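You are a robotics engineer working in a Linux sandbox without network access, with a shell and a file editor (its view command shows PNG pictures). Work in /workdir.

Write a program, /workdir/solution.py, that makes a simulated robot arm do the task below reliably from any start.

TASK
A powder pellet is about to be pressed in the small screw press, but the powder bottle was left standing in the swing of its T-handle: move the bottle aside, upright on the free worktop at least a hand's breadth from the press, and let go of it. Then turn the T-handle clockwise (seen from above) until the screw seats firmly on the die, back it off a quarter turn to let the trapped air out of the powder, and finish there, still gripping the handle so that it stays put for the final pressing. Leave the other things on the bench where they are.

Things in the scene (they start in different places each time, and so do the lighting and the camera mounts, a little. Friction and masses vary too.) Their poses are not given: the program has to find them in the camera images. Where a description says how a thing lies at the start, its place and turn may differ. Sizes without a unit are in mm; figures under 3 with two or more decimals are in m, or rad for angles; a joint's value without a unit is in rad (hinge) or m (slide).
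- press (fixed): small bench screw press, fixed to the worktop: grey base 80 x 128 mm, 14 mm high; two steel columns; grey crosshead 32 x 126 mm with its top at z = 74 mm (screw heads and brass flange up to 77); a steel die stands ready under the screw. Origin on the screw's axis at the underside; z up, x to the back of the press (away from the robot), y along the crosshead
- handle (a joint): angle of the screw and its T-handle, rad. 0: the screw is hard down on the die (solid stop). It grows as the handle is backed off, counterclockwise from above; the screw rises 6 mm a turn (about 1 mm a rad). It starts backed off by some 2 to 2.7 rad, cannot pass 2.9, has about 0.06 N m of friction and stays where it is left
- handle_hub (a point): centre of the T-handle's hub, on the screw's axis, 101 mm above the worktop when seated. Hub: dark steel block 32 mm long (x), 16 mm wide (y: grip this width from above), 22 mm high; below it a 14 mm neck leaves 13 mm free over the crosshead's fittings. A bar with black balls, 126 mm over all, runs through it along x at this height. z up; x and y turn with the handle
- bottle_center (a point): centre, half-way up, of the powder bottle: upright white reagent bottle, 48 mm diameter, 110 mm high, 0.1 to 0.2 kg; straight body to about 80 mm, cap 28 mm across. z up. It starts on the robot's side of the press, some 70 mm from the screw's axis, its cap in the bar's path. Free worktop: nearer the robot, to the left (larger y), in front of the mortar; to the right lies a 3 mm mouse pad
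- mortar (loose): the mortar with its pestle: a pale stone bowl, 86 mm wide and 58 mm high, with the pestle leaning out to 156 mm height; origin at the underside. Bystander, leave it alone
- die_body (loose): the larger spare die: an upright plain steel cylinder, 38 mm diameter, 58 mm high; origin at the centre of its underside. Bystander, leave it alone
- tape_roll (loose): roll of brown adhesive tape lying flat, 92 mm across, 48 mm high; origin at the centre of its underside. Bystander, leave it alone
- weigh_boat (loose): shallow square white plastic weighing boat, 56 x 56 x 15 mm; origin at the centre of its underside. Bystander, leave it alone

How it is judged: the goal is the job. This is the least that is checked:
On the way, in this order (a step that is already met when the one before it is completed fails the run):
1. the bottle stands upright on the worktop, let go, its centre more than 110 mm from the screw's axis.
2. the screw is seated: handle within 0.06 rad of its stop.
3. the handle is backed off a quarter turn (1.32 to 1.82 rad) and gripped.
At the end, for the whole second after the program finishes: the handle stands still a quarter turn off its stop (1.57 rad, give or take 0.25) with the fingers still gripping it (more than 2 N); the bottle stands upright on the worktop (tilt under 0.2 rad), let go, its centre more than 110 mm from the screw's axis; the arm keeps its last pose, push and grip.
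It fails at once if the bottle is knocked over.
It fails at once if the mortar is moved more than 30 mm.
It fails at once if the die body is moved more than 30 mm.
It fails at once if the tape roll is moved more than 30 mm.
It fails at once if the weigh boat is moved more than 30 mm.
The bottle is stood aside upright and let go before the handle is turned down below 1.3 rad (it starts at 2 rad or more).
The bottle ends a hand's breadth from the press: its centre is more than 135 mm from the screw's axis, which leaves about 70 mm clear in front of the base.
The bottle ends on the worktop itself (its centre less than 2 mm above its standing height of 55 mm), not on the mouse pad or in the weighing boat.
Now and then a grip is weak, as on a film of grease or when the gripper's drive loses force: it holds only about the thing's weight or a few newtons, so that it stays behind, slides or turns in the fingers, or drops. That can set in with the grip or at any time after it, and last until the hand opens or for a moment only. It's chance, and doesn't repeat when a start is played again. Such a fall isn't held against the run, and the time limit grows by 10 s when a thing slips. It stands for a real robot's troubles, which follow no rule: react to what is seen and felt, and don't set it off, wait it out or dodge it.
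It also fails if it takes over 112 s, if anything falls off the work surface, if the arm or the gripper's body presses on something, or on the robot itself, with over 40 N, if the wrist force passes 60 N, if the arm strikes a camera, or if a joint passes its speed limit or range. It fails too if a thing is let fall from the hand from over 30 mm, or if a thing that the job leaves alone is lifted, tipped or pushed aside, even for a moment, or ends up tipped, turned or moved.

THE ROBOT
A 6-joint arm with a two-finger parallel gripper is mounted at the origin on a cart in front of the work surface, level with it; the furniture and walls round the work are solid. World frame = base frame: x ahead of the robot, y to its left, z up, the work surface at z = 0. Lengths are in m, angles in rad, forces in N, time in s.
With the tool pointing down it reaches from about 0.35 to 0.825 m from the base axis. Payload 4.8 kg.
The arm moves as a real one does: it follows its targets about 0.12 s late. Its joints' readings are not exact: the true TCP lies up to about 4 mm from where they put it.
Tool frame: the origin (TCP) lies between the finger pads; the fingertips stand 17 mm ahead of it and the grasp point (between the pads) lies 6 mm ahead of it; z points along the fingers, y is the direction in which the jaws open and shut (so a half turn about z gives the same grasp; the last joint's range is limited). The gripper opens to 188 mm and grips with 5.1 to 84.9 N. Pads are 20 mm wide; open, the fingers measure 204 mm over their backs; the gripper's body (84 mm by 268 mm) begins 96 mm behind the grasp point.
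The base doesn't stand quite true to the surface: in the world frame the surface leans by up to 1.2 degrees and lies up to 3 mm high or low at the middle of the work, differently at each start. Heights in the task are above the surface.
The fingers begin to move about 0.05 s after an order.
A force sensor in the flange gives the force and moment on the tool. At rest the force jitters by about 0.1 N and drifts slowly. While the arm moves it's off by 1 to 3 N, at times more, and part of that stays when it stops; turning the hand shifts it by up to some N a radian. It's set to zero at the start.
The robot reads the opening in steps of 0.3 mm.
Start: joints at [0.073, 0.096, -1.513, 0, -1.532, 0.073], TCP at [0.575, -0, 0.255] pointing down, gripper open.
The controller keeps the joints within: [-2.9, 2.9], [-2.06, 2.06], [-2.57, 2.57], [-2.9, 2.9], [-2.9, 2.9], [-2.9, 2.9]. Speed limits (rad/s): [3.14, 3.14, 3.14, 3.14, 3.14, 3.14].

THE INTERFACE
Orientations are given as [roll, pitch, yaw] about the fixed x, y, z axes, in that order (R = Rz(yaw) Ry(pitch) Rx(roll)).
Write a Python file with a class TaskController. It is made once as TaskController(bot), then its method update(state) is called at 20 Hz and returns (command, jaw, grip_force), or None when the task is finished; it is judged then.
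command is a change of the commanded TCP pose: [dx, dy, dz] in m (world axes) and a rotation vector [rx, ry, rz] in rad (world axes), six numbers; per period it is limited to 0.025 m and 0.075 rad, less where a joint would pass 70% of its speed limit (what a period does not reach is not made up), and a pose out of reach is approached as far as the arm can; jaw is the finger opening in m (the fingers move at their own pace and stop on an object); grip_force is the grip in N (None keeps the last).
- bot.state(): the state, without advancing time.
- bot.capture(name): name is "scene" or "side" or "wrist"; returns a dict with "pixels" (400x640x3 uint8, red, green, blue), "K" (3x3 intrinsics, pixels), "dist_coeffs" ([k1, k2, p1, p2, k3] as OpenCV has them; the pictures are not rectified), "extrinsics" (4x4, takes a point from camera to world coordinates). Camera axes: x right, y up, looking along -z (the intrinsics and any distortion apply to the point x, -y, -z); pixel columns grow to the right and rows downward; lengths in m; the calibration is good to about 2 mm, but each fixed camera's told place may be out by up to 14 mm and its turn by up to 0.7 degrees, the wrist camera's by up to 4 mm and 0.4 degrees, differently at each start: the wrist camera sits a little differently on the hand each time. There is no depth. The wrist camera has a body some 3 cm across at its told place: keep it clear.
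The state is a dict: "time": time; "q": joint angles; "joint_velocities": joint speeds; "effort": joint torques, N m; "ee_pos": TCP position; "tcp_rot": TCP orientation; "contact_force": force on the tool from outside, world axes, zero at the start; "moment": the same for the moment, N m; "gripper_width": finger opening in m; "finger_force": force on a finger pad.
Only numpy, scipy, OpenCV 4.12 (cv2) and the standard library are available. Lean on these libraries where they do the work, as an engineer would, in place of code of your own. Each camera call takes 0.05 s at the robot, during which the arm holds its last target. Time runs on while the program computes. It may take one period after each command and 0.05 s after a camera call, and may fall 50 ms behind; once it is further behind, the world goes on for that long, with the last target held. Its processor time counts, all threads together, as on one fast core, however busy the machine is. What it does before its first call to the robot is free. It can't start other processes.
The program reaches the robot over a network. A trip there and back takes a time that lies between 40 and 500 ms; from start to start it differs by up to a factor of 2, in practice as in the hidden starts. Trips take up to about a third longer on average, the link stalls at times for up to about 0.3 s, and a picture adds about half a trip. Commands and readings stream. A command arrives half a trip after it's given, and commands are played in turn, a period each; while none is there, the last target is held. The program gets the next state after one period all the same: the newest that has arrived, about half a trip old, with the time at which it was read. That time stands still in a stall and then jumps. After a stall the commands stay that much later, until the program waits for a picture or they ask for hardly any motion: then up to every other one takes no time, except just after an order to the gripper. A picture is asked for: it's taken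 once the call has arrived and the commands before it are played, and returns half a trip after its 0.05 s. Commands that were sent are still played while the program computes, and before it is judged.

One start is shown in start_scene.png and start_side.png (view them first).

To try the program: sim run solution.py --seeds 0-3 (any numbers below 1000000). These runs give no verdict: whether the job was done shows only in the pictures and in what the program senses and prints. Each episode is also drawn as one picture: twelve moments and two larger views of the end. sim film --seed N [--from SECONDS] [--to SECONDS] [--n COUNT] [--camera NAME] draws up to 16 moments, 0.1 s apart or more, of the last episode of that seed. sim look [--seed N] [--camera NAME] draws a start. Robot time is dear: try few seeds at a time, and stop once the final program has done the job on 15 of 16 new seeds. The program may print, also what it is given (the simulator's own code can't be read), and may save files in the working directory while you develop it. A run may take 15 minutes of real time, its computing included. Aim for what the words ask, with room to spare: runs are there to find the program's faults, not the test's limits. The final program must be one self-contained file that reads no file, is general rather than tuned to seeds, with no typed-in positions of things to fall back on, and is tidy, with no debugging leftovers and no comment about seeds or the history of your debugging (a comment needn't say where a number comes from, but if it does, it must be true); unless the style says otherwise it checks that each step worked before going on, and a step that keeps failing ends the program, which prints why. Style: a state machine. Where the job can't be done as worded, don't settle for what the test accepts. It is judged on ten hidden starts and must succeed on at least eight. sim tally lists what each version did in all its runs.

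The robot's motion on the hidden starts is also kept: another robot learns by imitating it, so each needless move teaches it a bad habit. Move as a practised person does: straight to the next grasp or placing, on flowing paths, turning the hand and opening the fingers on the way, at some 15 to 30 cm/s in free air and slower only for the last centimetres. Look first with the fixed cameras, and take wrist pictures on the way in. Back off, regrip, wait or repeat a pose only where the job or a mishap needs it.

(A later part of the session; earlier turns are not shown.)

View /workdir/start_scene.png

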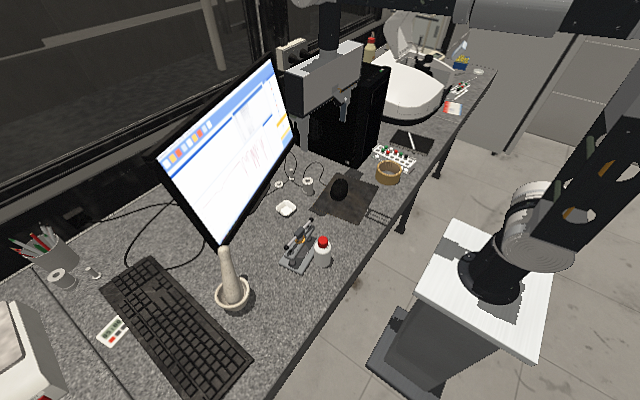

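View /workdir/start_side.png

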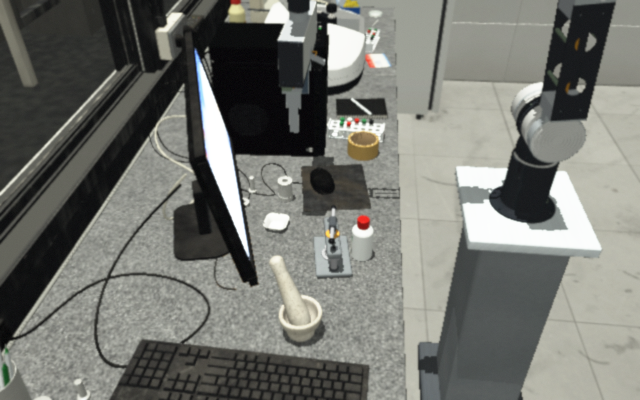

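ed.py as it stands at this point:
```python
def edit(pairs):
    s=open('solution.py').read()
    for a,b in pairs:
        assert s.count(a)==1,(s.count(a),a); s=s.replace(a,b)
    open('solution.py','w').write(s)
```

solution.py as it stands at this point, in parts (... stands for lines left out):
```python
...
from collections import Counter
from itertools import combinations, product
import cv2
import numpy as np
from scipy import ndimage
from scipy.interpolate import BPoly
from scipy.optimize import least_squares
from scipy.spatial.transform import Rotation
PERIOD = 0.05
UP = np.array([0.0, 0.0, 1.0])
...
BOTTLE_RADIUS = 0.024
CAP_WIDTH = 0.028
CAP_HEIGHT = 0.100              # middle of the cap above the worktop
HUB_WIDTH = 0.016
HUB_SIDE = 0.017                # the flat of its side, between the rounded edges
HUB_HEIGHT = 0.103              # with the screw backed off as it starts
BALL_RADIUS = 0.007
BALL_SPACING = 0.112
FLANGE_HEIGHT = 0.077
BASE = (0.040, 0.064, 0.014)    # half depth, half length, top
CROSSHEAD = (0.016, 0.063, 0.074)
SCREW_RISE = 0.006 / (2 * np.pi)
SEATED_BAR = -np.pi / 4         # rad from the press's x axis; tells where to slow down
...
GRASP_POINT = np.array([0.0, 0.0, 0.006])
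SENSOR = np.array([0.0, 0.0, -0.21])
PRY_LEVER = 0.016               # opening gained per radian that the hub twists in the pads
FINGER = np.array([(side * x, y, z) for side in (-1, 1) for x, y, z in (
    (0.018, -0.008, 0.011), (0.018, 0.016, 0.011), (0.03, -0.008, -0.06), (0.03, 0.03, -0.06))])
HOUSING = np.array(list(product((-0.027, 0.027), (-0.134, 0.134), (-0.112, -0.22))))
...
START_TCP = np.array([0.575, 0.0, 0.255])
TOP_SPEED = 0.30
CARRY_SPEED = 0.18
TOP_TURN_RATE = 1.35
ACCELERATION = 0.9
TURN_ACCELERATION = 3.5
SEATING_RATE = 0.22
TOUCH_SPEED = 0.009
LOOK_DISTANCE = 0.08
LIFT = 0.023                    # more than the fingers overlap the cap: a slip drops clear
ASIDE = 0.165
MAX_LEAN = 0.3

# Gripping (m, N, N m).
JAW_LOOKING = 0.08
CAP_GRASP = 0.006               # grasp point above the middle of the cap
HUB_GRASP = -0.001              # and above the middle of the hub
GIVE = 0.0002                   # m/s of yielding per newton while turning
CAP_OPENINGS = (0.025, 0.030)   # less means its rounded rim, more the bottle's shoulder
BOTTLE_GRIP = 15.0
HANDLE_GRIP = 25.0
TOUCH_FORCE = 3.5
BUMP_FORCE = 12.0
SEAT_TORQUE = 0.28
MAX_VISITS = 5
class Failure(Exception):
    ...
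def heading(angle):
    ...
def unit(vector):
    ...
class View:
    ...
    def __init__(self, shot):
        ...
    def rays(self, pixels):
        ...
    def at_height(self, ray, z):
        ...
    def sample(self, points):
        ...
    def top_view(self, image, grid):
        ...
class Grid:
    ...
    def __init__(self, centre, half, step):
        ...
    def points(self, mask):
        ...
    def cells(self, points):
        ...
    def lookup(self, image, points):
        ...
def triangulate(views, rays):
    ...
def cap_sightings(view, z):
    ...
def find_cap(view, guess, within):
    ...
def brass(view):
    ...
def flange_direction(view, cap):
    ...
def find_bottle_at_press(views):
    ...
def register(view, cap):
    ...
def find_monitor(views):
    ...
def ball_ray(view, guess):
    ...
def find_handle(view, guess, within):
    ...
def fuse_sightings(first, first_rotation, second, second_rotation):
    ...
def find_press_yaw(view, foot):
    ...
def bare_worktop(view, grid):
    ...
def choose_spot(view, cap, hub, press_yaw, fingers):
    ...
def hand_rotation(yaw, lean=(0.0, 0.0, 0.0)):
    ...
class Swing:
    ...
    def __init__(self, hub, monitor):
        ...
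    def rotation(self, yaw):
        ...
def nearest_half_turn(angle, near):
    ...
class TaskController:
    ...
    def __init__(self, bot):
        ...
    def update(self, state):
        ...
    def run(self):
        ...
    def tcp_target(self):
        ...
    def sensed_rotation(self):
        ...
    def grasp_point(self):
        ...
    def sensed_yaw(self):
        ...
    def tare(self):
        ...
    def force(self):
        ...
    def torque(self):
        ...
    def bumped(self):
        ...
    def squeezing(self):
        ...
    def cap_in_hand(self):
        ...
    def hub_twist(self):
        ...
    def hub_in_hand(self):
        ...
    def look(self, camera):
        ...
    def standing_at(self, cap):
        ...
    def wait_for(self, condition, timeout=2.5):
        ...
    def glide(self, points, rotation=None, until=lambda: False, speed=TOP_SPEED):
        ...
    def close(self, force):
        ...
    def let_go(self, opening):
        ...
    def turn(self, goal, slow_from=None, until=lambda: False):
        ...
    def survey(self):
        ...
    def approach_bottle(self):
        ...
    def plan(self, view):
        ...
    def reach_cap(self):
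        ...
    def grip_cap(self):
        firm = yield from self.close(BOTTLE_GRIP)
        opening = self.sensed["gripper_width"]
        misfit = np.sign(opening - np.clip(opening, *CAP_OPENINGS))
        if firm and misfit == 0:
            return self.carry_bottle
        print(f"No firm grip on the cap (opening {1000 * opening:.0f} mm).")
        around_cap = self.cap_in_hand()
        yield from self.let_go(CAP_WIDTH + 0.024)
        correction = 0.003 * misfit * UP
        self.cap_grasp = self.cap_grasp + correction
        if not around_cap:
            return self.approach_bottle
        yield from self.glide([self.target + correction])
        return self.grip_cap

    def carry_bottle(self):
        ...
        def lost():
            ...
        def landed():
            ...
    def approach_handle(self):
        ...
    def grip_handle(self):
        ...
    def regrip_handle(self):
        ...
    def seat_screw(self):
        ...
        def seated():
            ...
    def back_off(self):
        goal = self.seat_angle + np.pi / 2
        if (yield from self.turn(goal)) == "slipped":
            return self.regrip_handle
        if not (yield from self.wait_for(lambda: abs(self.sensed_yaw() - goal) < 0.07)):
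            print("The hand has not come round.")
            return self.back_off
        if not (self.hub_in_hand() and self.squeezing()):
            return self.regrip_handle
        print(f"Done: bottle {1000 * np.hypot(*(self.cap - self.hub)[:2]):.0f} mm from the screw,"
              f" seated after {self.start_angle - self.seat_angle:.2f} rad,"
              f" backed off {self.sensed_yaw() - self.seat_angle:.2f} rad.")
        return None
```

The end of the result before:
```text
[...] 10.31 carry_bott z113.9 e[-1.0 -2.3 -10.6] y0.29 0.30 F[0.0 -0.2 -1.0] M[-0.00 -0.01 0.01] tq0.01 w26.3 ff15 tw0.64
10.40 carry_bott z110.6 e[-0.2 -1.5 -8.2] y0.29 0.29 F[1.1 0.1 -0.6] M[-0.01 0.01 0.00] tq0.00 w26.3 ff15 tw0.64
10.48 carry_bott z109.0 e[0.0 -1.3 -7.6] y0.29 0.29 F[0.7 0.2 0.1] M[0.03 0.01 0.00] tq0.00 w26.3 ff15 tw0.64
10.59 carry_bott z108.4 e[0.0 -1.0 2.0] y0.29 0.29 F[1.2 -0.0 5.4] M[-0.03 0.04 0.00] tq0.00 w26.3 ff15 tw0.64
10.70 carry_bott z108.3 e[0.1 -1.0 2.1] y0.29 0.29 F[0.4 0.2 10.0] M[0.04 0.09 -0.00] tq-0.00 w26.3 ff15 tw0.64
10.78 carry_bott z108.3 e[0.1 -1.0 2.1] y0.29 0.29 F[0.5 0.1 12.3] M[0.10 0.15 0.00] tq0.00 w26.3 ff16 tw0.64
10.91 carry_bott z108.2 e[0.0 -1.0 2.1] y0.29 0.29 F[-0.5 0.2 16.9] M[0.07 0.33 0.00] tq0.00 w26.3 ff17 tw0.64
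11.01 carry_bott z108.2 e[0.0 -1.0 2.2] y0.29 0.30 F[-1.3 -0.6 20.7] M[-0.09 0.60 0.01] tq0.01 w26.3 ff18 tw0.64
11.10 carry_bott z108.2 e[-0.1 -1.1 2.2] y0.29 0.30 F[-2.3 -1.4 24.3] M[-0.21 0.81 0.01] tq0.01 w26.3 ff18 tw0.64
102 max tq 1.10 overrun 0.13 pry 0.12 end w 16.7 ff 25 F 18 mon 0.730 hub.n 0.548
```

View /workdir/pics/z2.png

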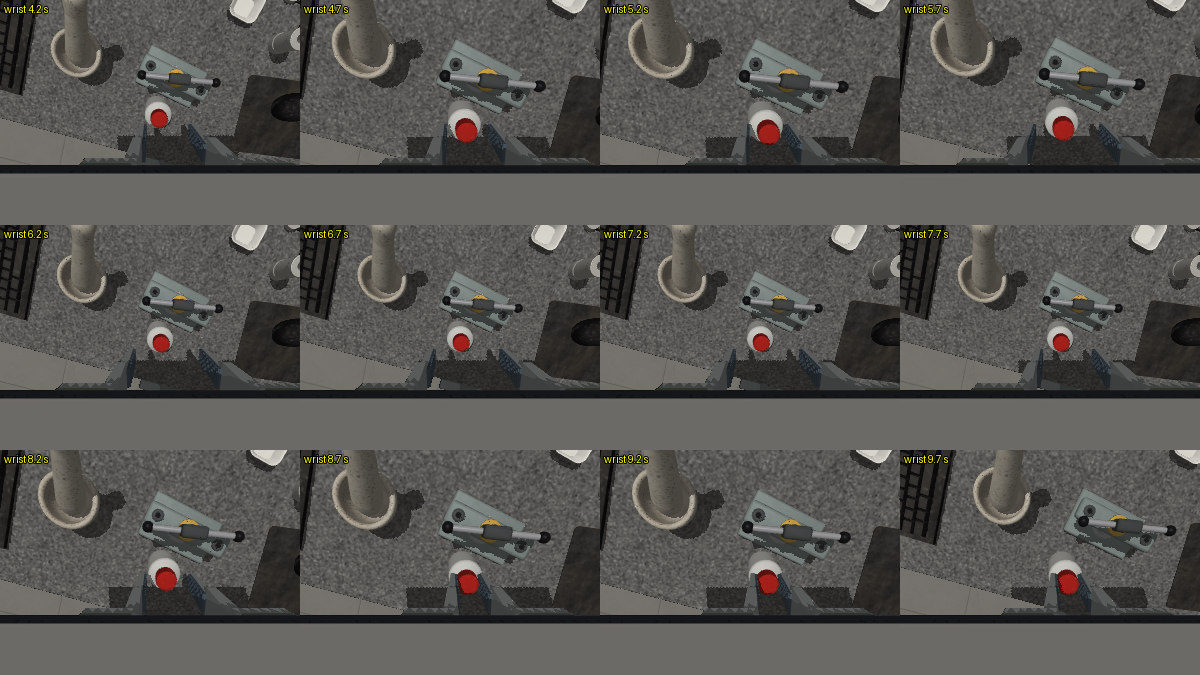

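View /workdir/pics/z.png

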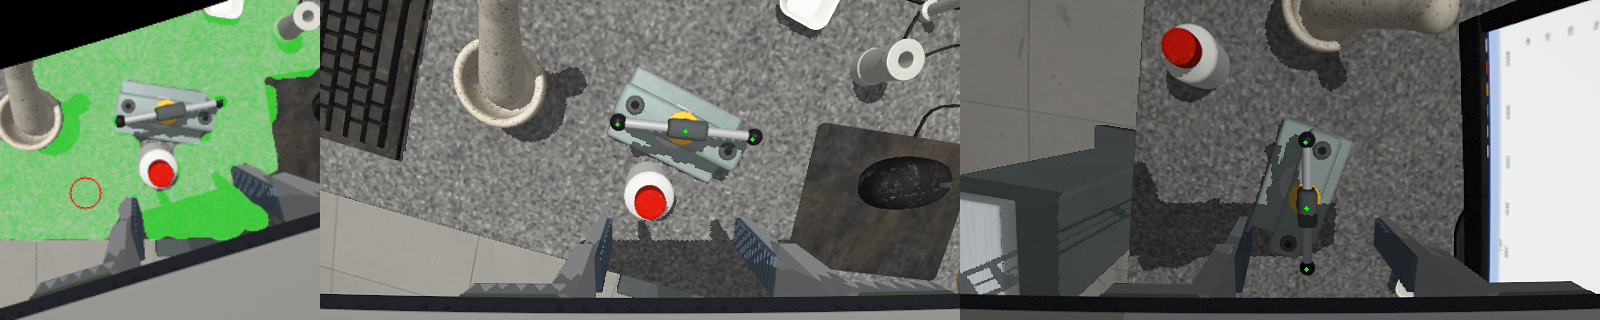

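```bash
cd /workdir; python3 - <<'E'
from ed import edit
edit([
("CAP_GRASP = 0.006 ","CAP_GRASP = 0.008 "),
("        around_cap = self.cap_in_hand()\n",""),
("        if not around_cap:\n","        if opening < CAP_WIDTH / 2:\n"),
("        goal = self.seat_angle + np.pi / 2\n","""        goal = self.seat_angle + np.pi / 2

        def arrived():
            still = np.abs(self.sensed["joint_velocities"]).max() < 0.04
            return still and abs(self.sensed_yaw() - goal) < 0.08

"""),
("lambda: abs(self.sensed_yaw() - goal) < 0.07","arrived"),
])
E
sim run solution.py --seeds 200-203; sim run solution.py --seeds 204-207
```

```text
seed 200: ran (16.88 s, 0.09 s of it while the program computed)
  peaks (forces smoothed over 0.04 s; joint_speed as a share of its limit): {'wrist_N': 18.16, 'joint_speed': 0.47}
  printed:
    Done: bottle 167 mm from the screw, seated after 2.03 rad, backed off 1.55 rad.
seed 201: ran (19.11 s, 0.07 s of it while the program computed)
  peaks (forces smoothed over 0.04 s; joint_speed as a share of its limit): {'wrist_N': 30.95, 'joint_speed': 0.53}
  printed:
    Done: bottle 165 mm from the screw, seated after 2.59 rad, backed off 1.55 rad.
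seed 202: ran (21.52 s, 0.05 s of it while the program computed)
  peaks (forces smoothed over 0.04 s; joint_speed as a share of its limit): {'wrist_N': 23.35, 'joint_speed': 0.44}
  printed:
    The bottle slipped out of the fingers.
    Done: bottle 181 mm from the screw, seated after 2.12 rad, backed off 1.55 rad.
seed 203: ran (17.44 s, 0.1 s of it while the program computed)
  peaks (forces smoothed over 0.04 s; joint_speed as a share of its limit): {'wrist_N': 22.93, 'joint_speed': 0.54}
  printed:
    Done: bottle 166 mm from the screw, seated after 2.46 rad, backed off 1.57 rad.
seed 200 drawn, picture: /workdir/pics/film_39_200.png
seed 201 drawn, picture: /workdir/pics/film_39_201.png
seed 202 drawn, picture: /workdir/pics/film_39_202.png
seed 203 drawn, picture: /workdir/pics/film_39_203.png
4 run
seed 204: ran (17.45 s, 0.05 s of it while the program computed)
  peaks (forces smoothed over 0.04 s; joint_speed as a share of its limit): {'wrist_N': 19.54, 'joint_speed': 0.46}
  printed:
    Done: bottle 166 mm from the screw, seated after 2.67 rad, backed off 1.55 rad.
seed 205: ran (17.82 s)
  peaks (forces smoothed over 0.04 s; joint_speed as a share of its limit): {'wrist_N': 20.46, 'joint_speed': 0.5}
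  printed:
    Done: bottle 181 mm from the screw, seated after 2.25 rad, backed off 1.56 rad.
seed 206: ran (21.66 s, 0.1 s of it while the program computed)
  peaks (forces smoothed over 0.04 s; joint_speed as a share of its limit): {'wrist_N': 21.99, 'joint_speed': 0.52}
  printed:
    The bottle slipped out of the fingers.
    Done: bottle 165 mm from the screw, seated after 2.41 rad, backed off 1.57 rad.
seed 207: ran (17.99 s, 0.09 s of it while the program computed)
  peaks (forces smoothed over 0.04 s; joint_speed as a share of its limit): {'wrist_N': 19.76, 'joint_speed': 0.55}
  printed:
    Done: bottle 166 mm from the screw, seated after 2.44 rad, backed off 1.54 rad.
seed 204 drawn, picture: /workdir/pics/film_43_204.png
seed 205 drawn, picture: /workdir/pics/film_43_205.png
seed 206 drawn, picture: /workdir/pics/film_43_206.png
seed 207 drawn, picture: /workdir/pics/film_43_207.png
4 run
```

```bash
cd /workdir; sim run solution.py --seeds 202; sim run solution.py --seeds 206
```

View /workdir/pics/film_39_202.png

```text
seed 202: ran (17.3 s, 0.08 s of it while the program computed)
  peaks (forces smoothed over 0.04 s; joint_speed as a share of its limit): {'wrist_N': 23.96, 'joint_speed': 0.44}
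  printed:
    Done: bottle 181 mm from the screw, seated after 2.12 rad, backed off 1.55 rad.
seed 202 drawn, picture: /workdir/pics/film_44_202.png
1 run
seed 206: ran (17.27 s, 0.06 s of it while the program computed)
  peaks (forces smoothed over 0.04 s; joint_speed as a share of its limit): {'wrist_N': 15.65, 'joint_speed': 0.52}
  printed:
    Done: bottle 164 mm from the screw, seated after 2.42 rad, backed off 1.56 rad.
seed 206 drawn, picture: /workdir/pics/film_45_206.png
1 run
```

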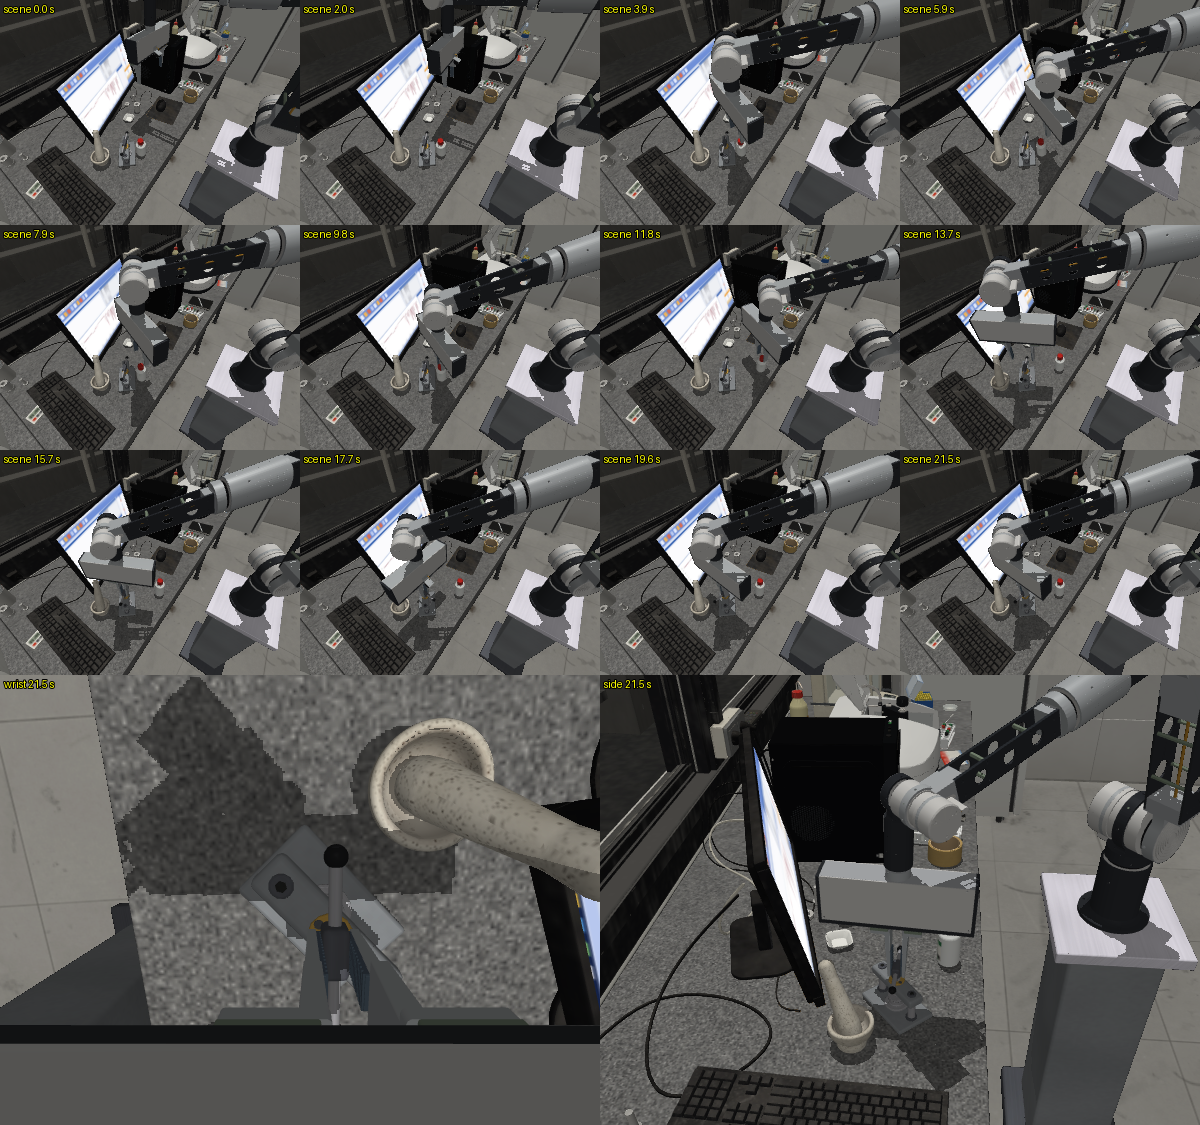

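```bash
cd /workdir; (sim run solution.py --seeds 208-211; sim run solution.py --seeds 212-215) | grep -v 'drawn\|printed'; sim tally; python3 -c "
import cv2,glob,numpy as np
ims=[cv2.resize(cv2.imread(sorted(glob.glob(f'pics/film_*_{i}.png'))[0])[675:],(660,248),interpolation=cv2.INTER_AREA) for i in range(200,216)];ims+=[ims[0]*0]*2
cv2.imwrite('pics/z.png',np.vstack([np.hstack(ims[k:k+3]) for k in range(0,18,3)]))"
```

View /workdir/pics/z.png

```text
seed 208: ran (17.52 s, 0.07 s of it while the program computed)
  peaks (forces smoothed over 0.04 s; joint_speed as a share of its limit): {'wrist_N': 17.78, 'joint_speed': 0.53}
    Done: bottle 166 mm from the screw, seated after 2.18 rad, backed off 1.56 rad.
seed 209: ran (15.48 s, 0.09 s of it while the program computed)
  peaks (forces smoothed over 0.04 s; joint_speed as a share of its limit): {'wrist_N': 18.44, 'joint_speed': 0.5}
    Done: bottle 166 mm from the screw, seated after 2.06 rad, backed off 1.55 rad.
seed 210: ran (17.03 s, 0.07 s of it while the program computed)
  peaks (forces smoothed over 0.04 s; joint_speed as a share of its limit): {'wrist_N': 20.08, 'joint_speed': 0.55}
    Done: bottle 164 mm from the screw, seated after 2.54 rad, backed off 1.55 rad.
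seed 211: ran (16.37 s, 0.08 s of it while the program computed)
  peaks (forces smoothed over 0.04 s; joint_speed as a share of its limit): {'wrist_N': 20.86, 'joint_speed': 0.52}
    Done: bottle 166 mm from the screw, seated after 2.05 rad, backed off 1.55 rad.
4 run
seed 212: ran (16.41 s, 0.06 s of it while the program computed)
  peaks (forces smoothed over 0.04 s; joint_speed as a share of its limit): {'wrist_N': 19.86, 'joint_speed': 0.49}
    Done: bottle 169 mm from the screw, seated after 2.15 rad, backed off 1.56 rad.
seed 213: ran (16.24 s)
  peaks (forces smoothed over 0.04 s; joint_speed as a share of its limit): {'wrist_N': 18.67, 'joint_speed': 0.43}
    Done: bottle 166 mm from the screw, seated after 2.16 rad, backed off 1.55 rad.
seed 214: ran (16.7 s, 0.07 s of it while the program computed)
  peaks (forces smoothed over 0.04 s; joint_speed as a share of its limit): {'wrist_N': 18.85, 'joint_speed': 0.44}
    Done: bottle 165 mm from the screw, seated after 2.30 rad, backed off 1.55 rad.
seed 215: ran (23.53 s, 0.05 s of it while the program computed)
  peaks (forces smoothed over 0.04 s; joint_speed as a share of its limit): {'wrist_N': 18.91, 'joint_speed': 0.43}
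    The bottle slipped out of the fingers.
    Done: bottle 166 mm from the screw, seated after 2.60 rad, backed off 1.55 rad.
4 run
versions 1-11: 21 runs
version 12, fault.py: 1 runs, on seeds 12; peak wrist force 19 N, highest fall 0 mm, largest shift of a thing to be left alone 0 mm
version 13, dbg39.py: 1 runs, on seeds 39; peak wrist force 20 N, highest fall 0 mm, largest shift of a thing to be left alone 0 mm
version 14, dbg16.py: 1 runs, on seeds 16; peak wrist force 19 N, highest fall 0 mm, largest shift of a thing to be left alone 0 mm
version 15, dbg12.py: 1 runs, on seeds 12; peak wrist force 17 N, highest fall 0 mm, largest shift of a thing to be left alone 0 mm
version 16, fault.py: 1 runs, on seeds 12; peak wrist force 4 N, highest fall 809 mm, largest shift of a thing to be left alone 0 mm
version 17, dbg6.py: 1 runs, on seeds 6; peak wrist force 18 N, highest fall 0 mm, largest shift of a thing to be left alone 0 mm
version 18, dbg48.py: 1 runs, on seeds 48; peak wrist force 21 N, highest fall 0 mm, largest shift of a thing to be left alone 0 mm
version 19, fault.py: 1 runs, on seeds 12; peak wrist force 3 N, highest fall 556 mm, largest shift of a thing to be left alone 0 mm
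version 20, fault.py: 1 runs, on seeds 55; peak wrist force 20 N, highest fall 0 mm, largest shift of a thing to be left alone 0 mm
version 21, solution.py: 4 runs, on seeds 100-103; peak wrist force 28 N, highest fall 0 mm, largest shift of a thing to be left alone 0 mm
version 22, dbg102.py: 1 runs, on seeds 102; peak wrist force 22 N, highest fall 0 mm, largest shift of a thing to be left alone 0 mm
version 23, solution.py as it stands: 18 runs, on seeds 200-215; peak wrist force 31 N, highest fall 0 mm, largest shift of a thing to be left alone 0 mm
```

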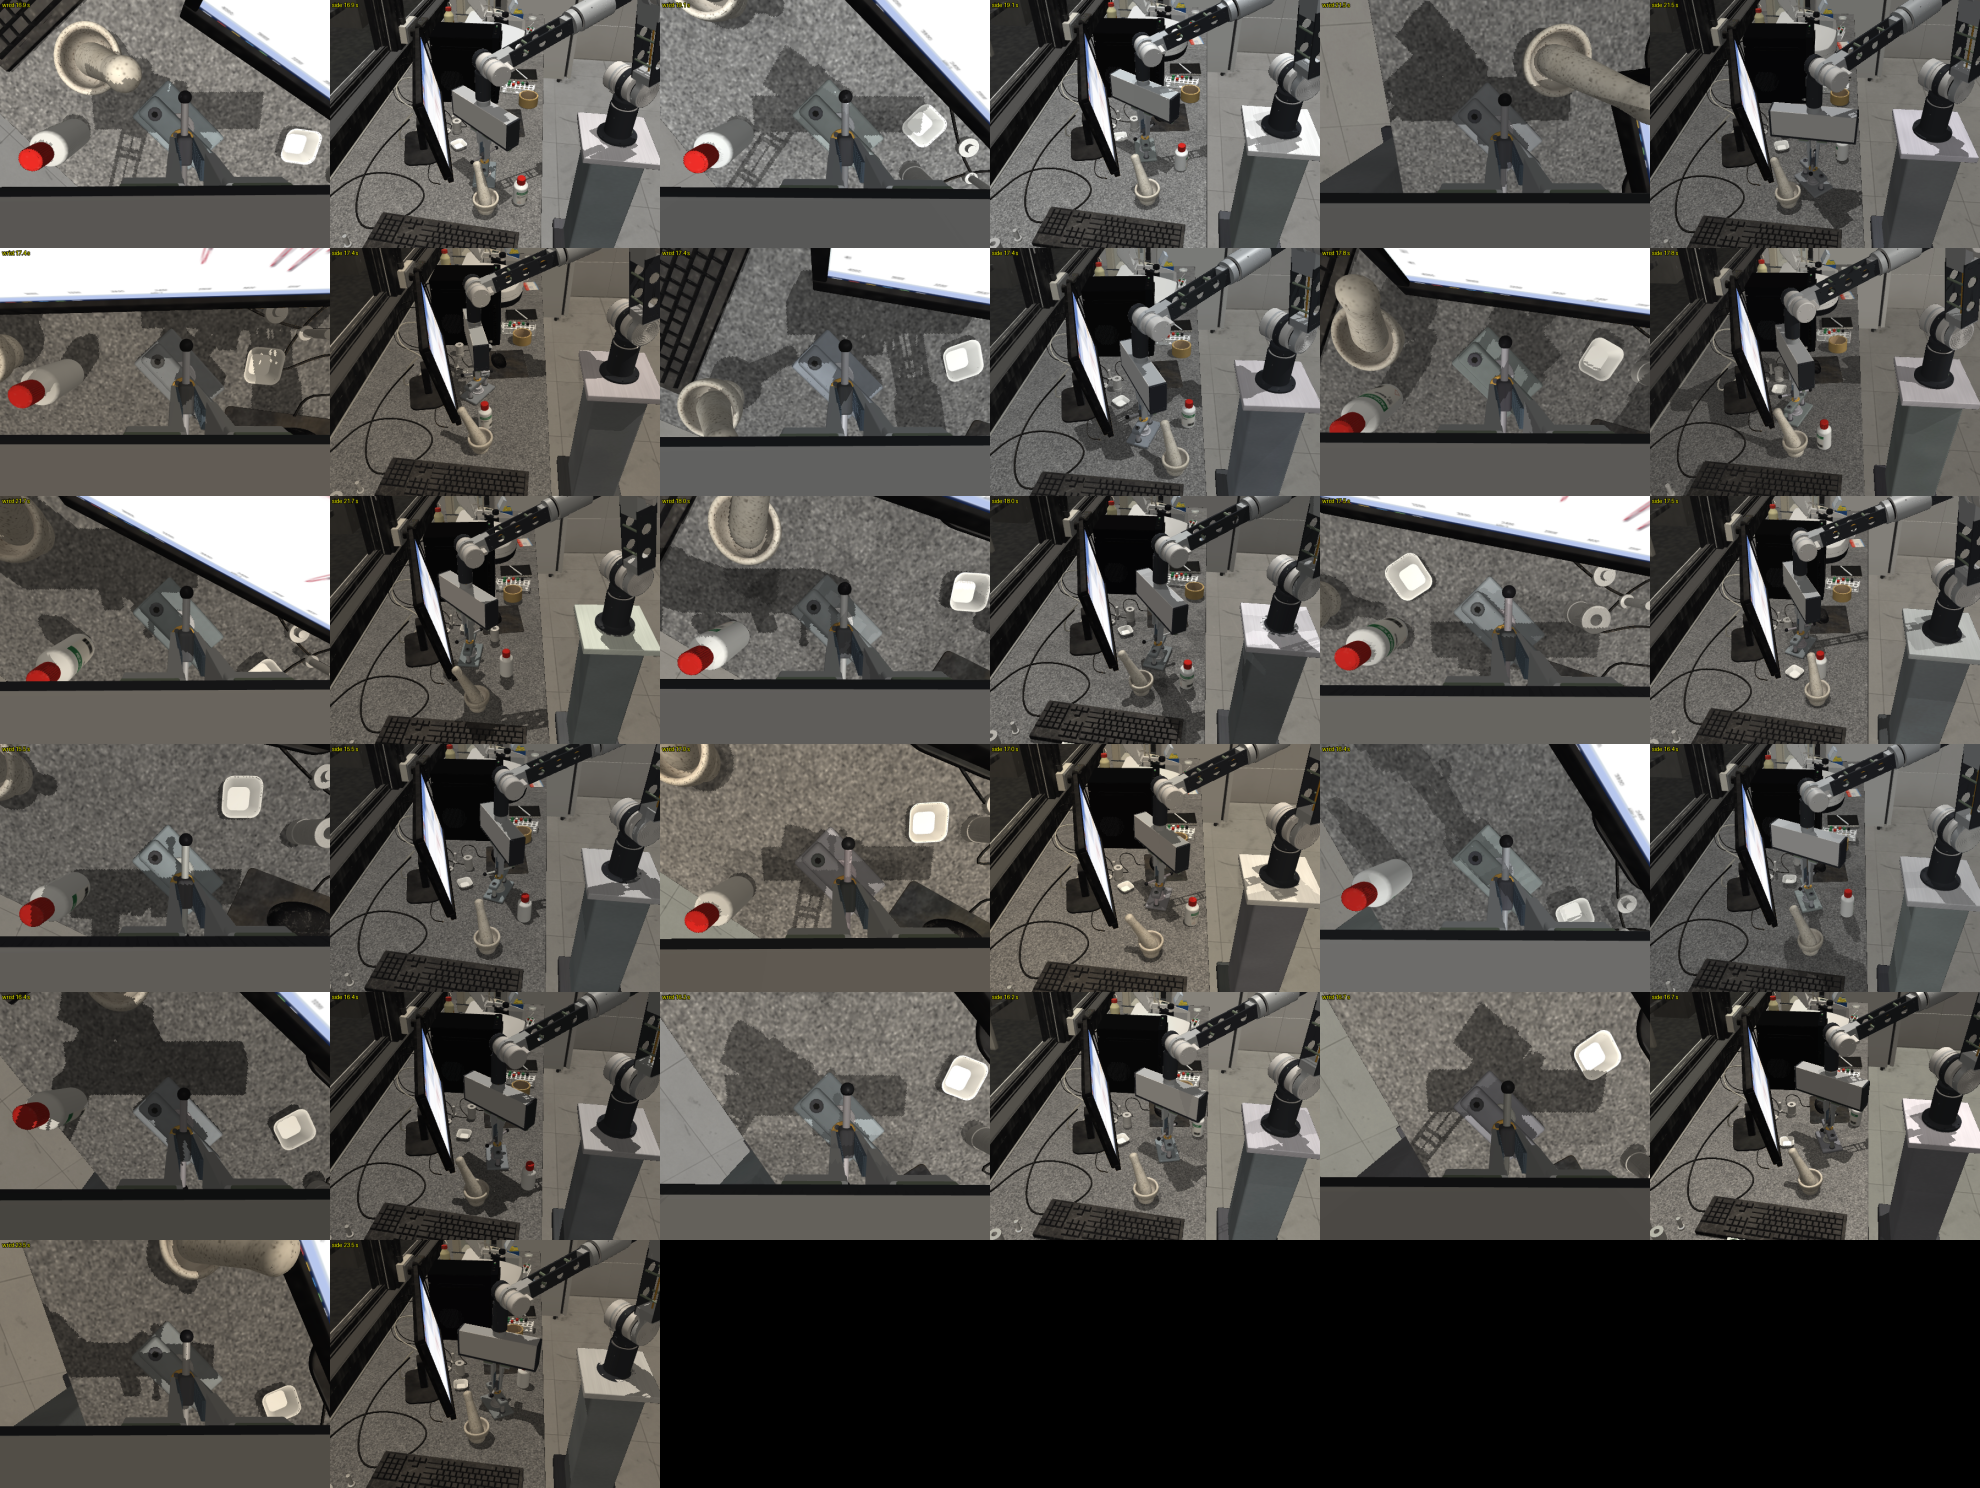

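```bash
cd /workdir; for p in 202:9.3 204:9.3 213:9 214:9 215:15.3; do sim film --seed ${p%:*} --from ${p#*:} --to $(python3 -c "print(${p#*:}+3)") --n 2 --camera scene > /tmp/o; cp $(grep -o '/workdir.*png' /tmp/o) pics/e${p%:*}.png; done; python3 -c "
import cv2,numpy as np
cv2.imwrite('pics/z.png',np.hstack([np.vstack([cv2.resize(cv2.imread(f'pics/e{i}.png')[170:350,k*600+230:k*600+410],(380,380),interpolation=cv2.INTER_CUBIC) for k in(0,1)]) for i in(202,204,213,214,215)]))"; mkdir -p dev; for f in *.py *.sh; do [ $f = solution.py ] || mv $f dev/; done; grep -n -i 'seed\|pickle\|open(' solution.py; ls
```

View /workdir/pics/z.png

```text
data
dev
pics
solution.py
start_scene.png
start_side.png
```

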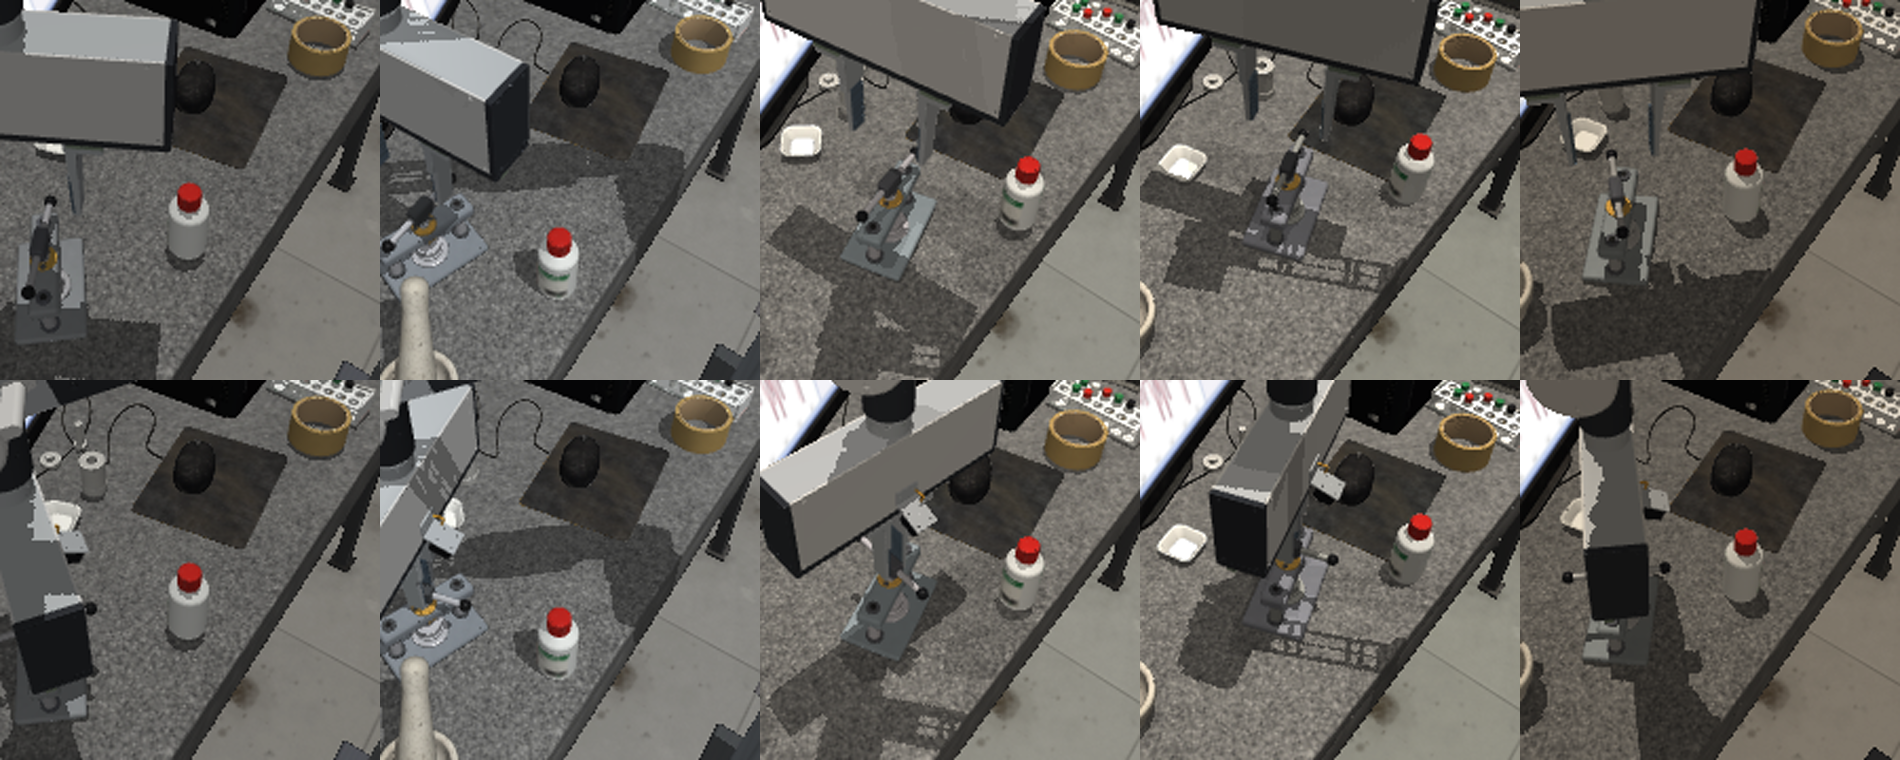

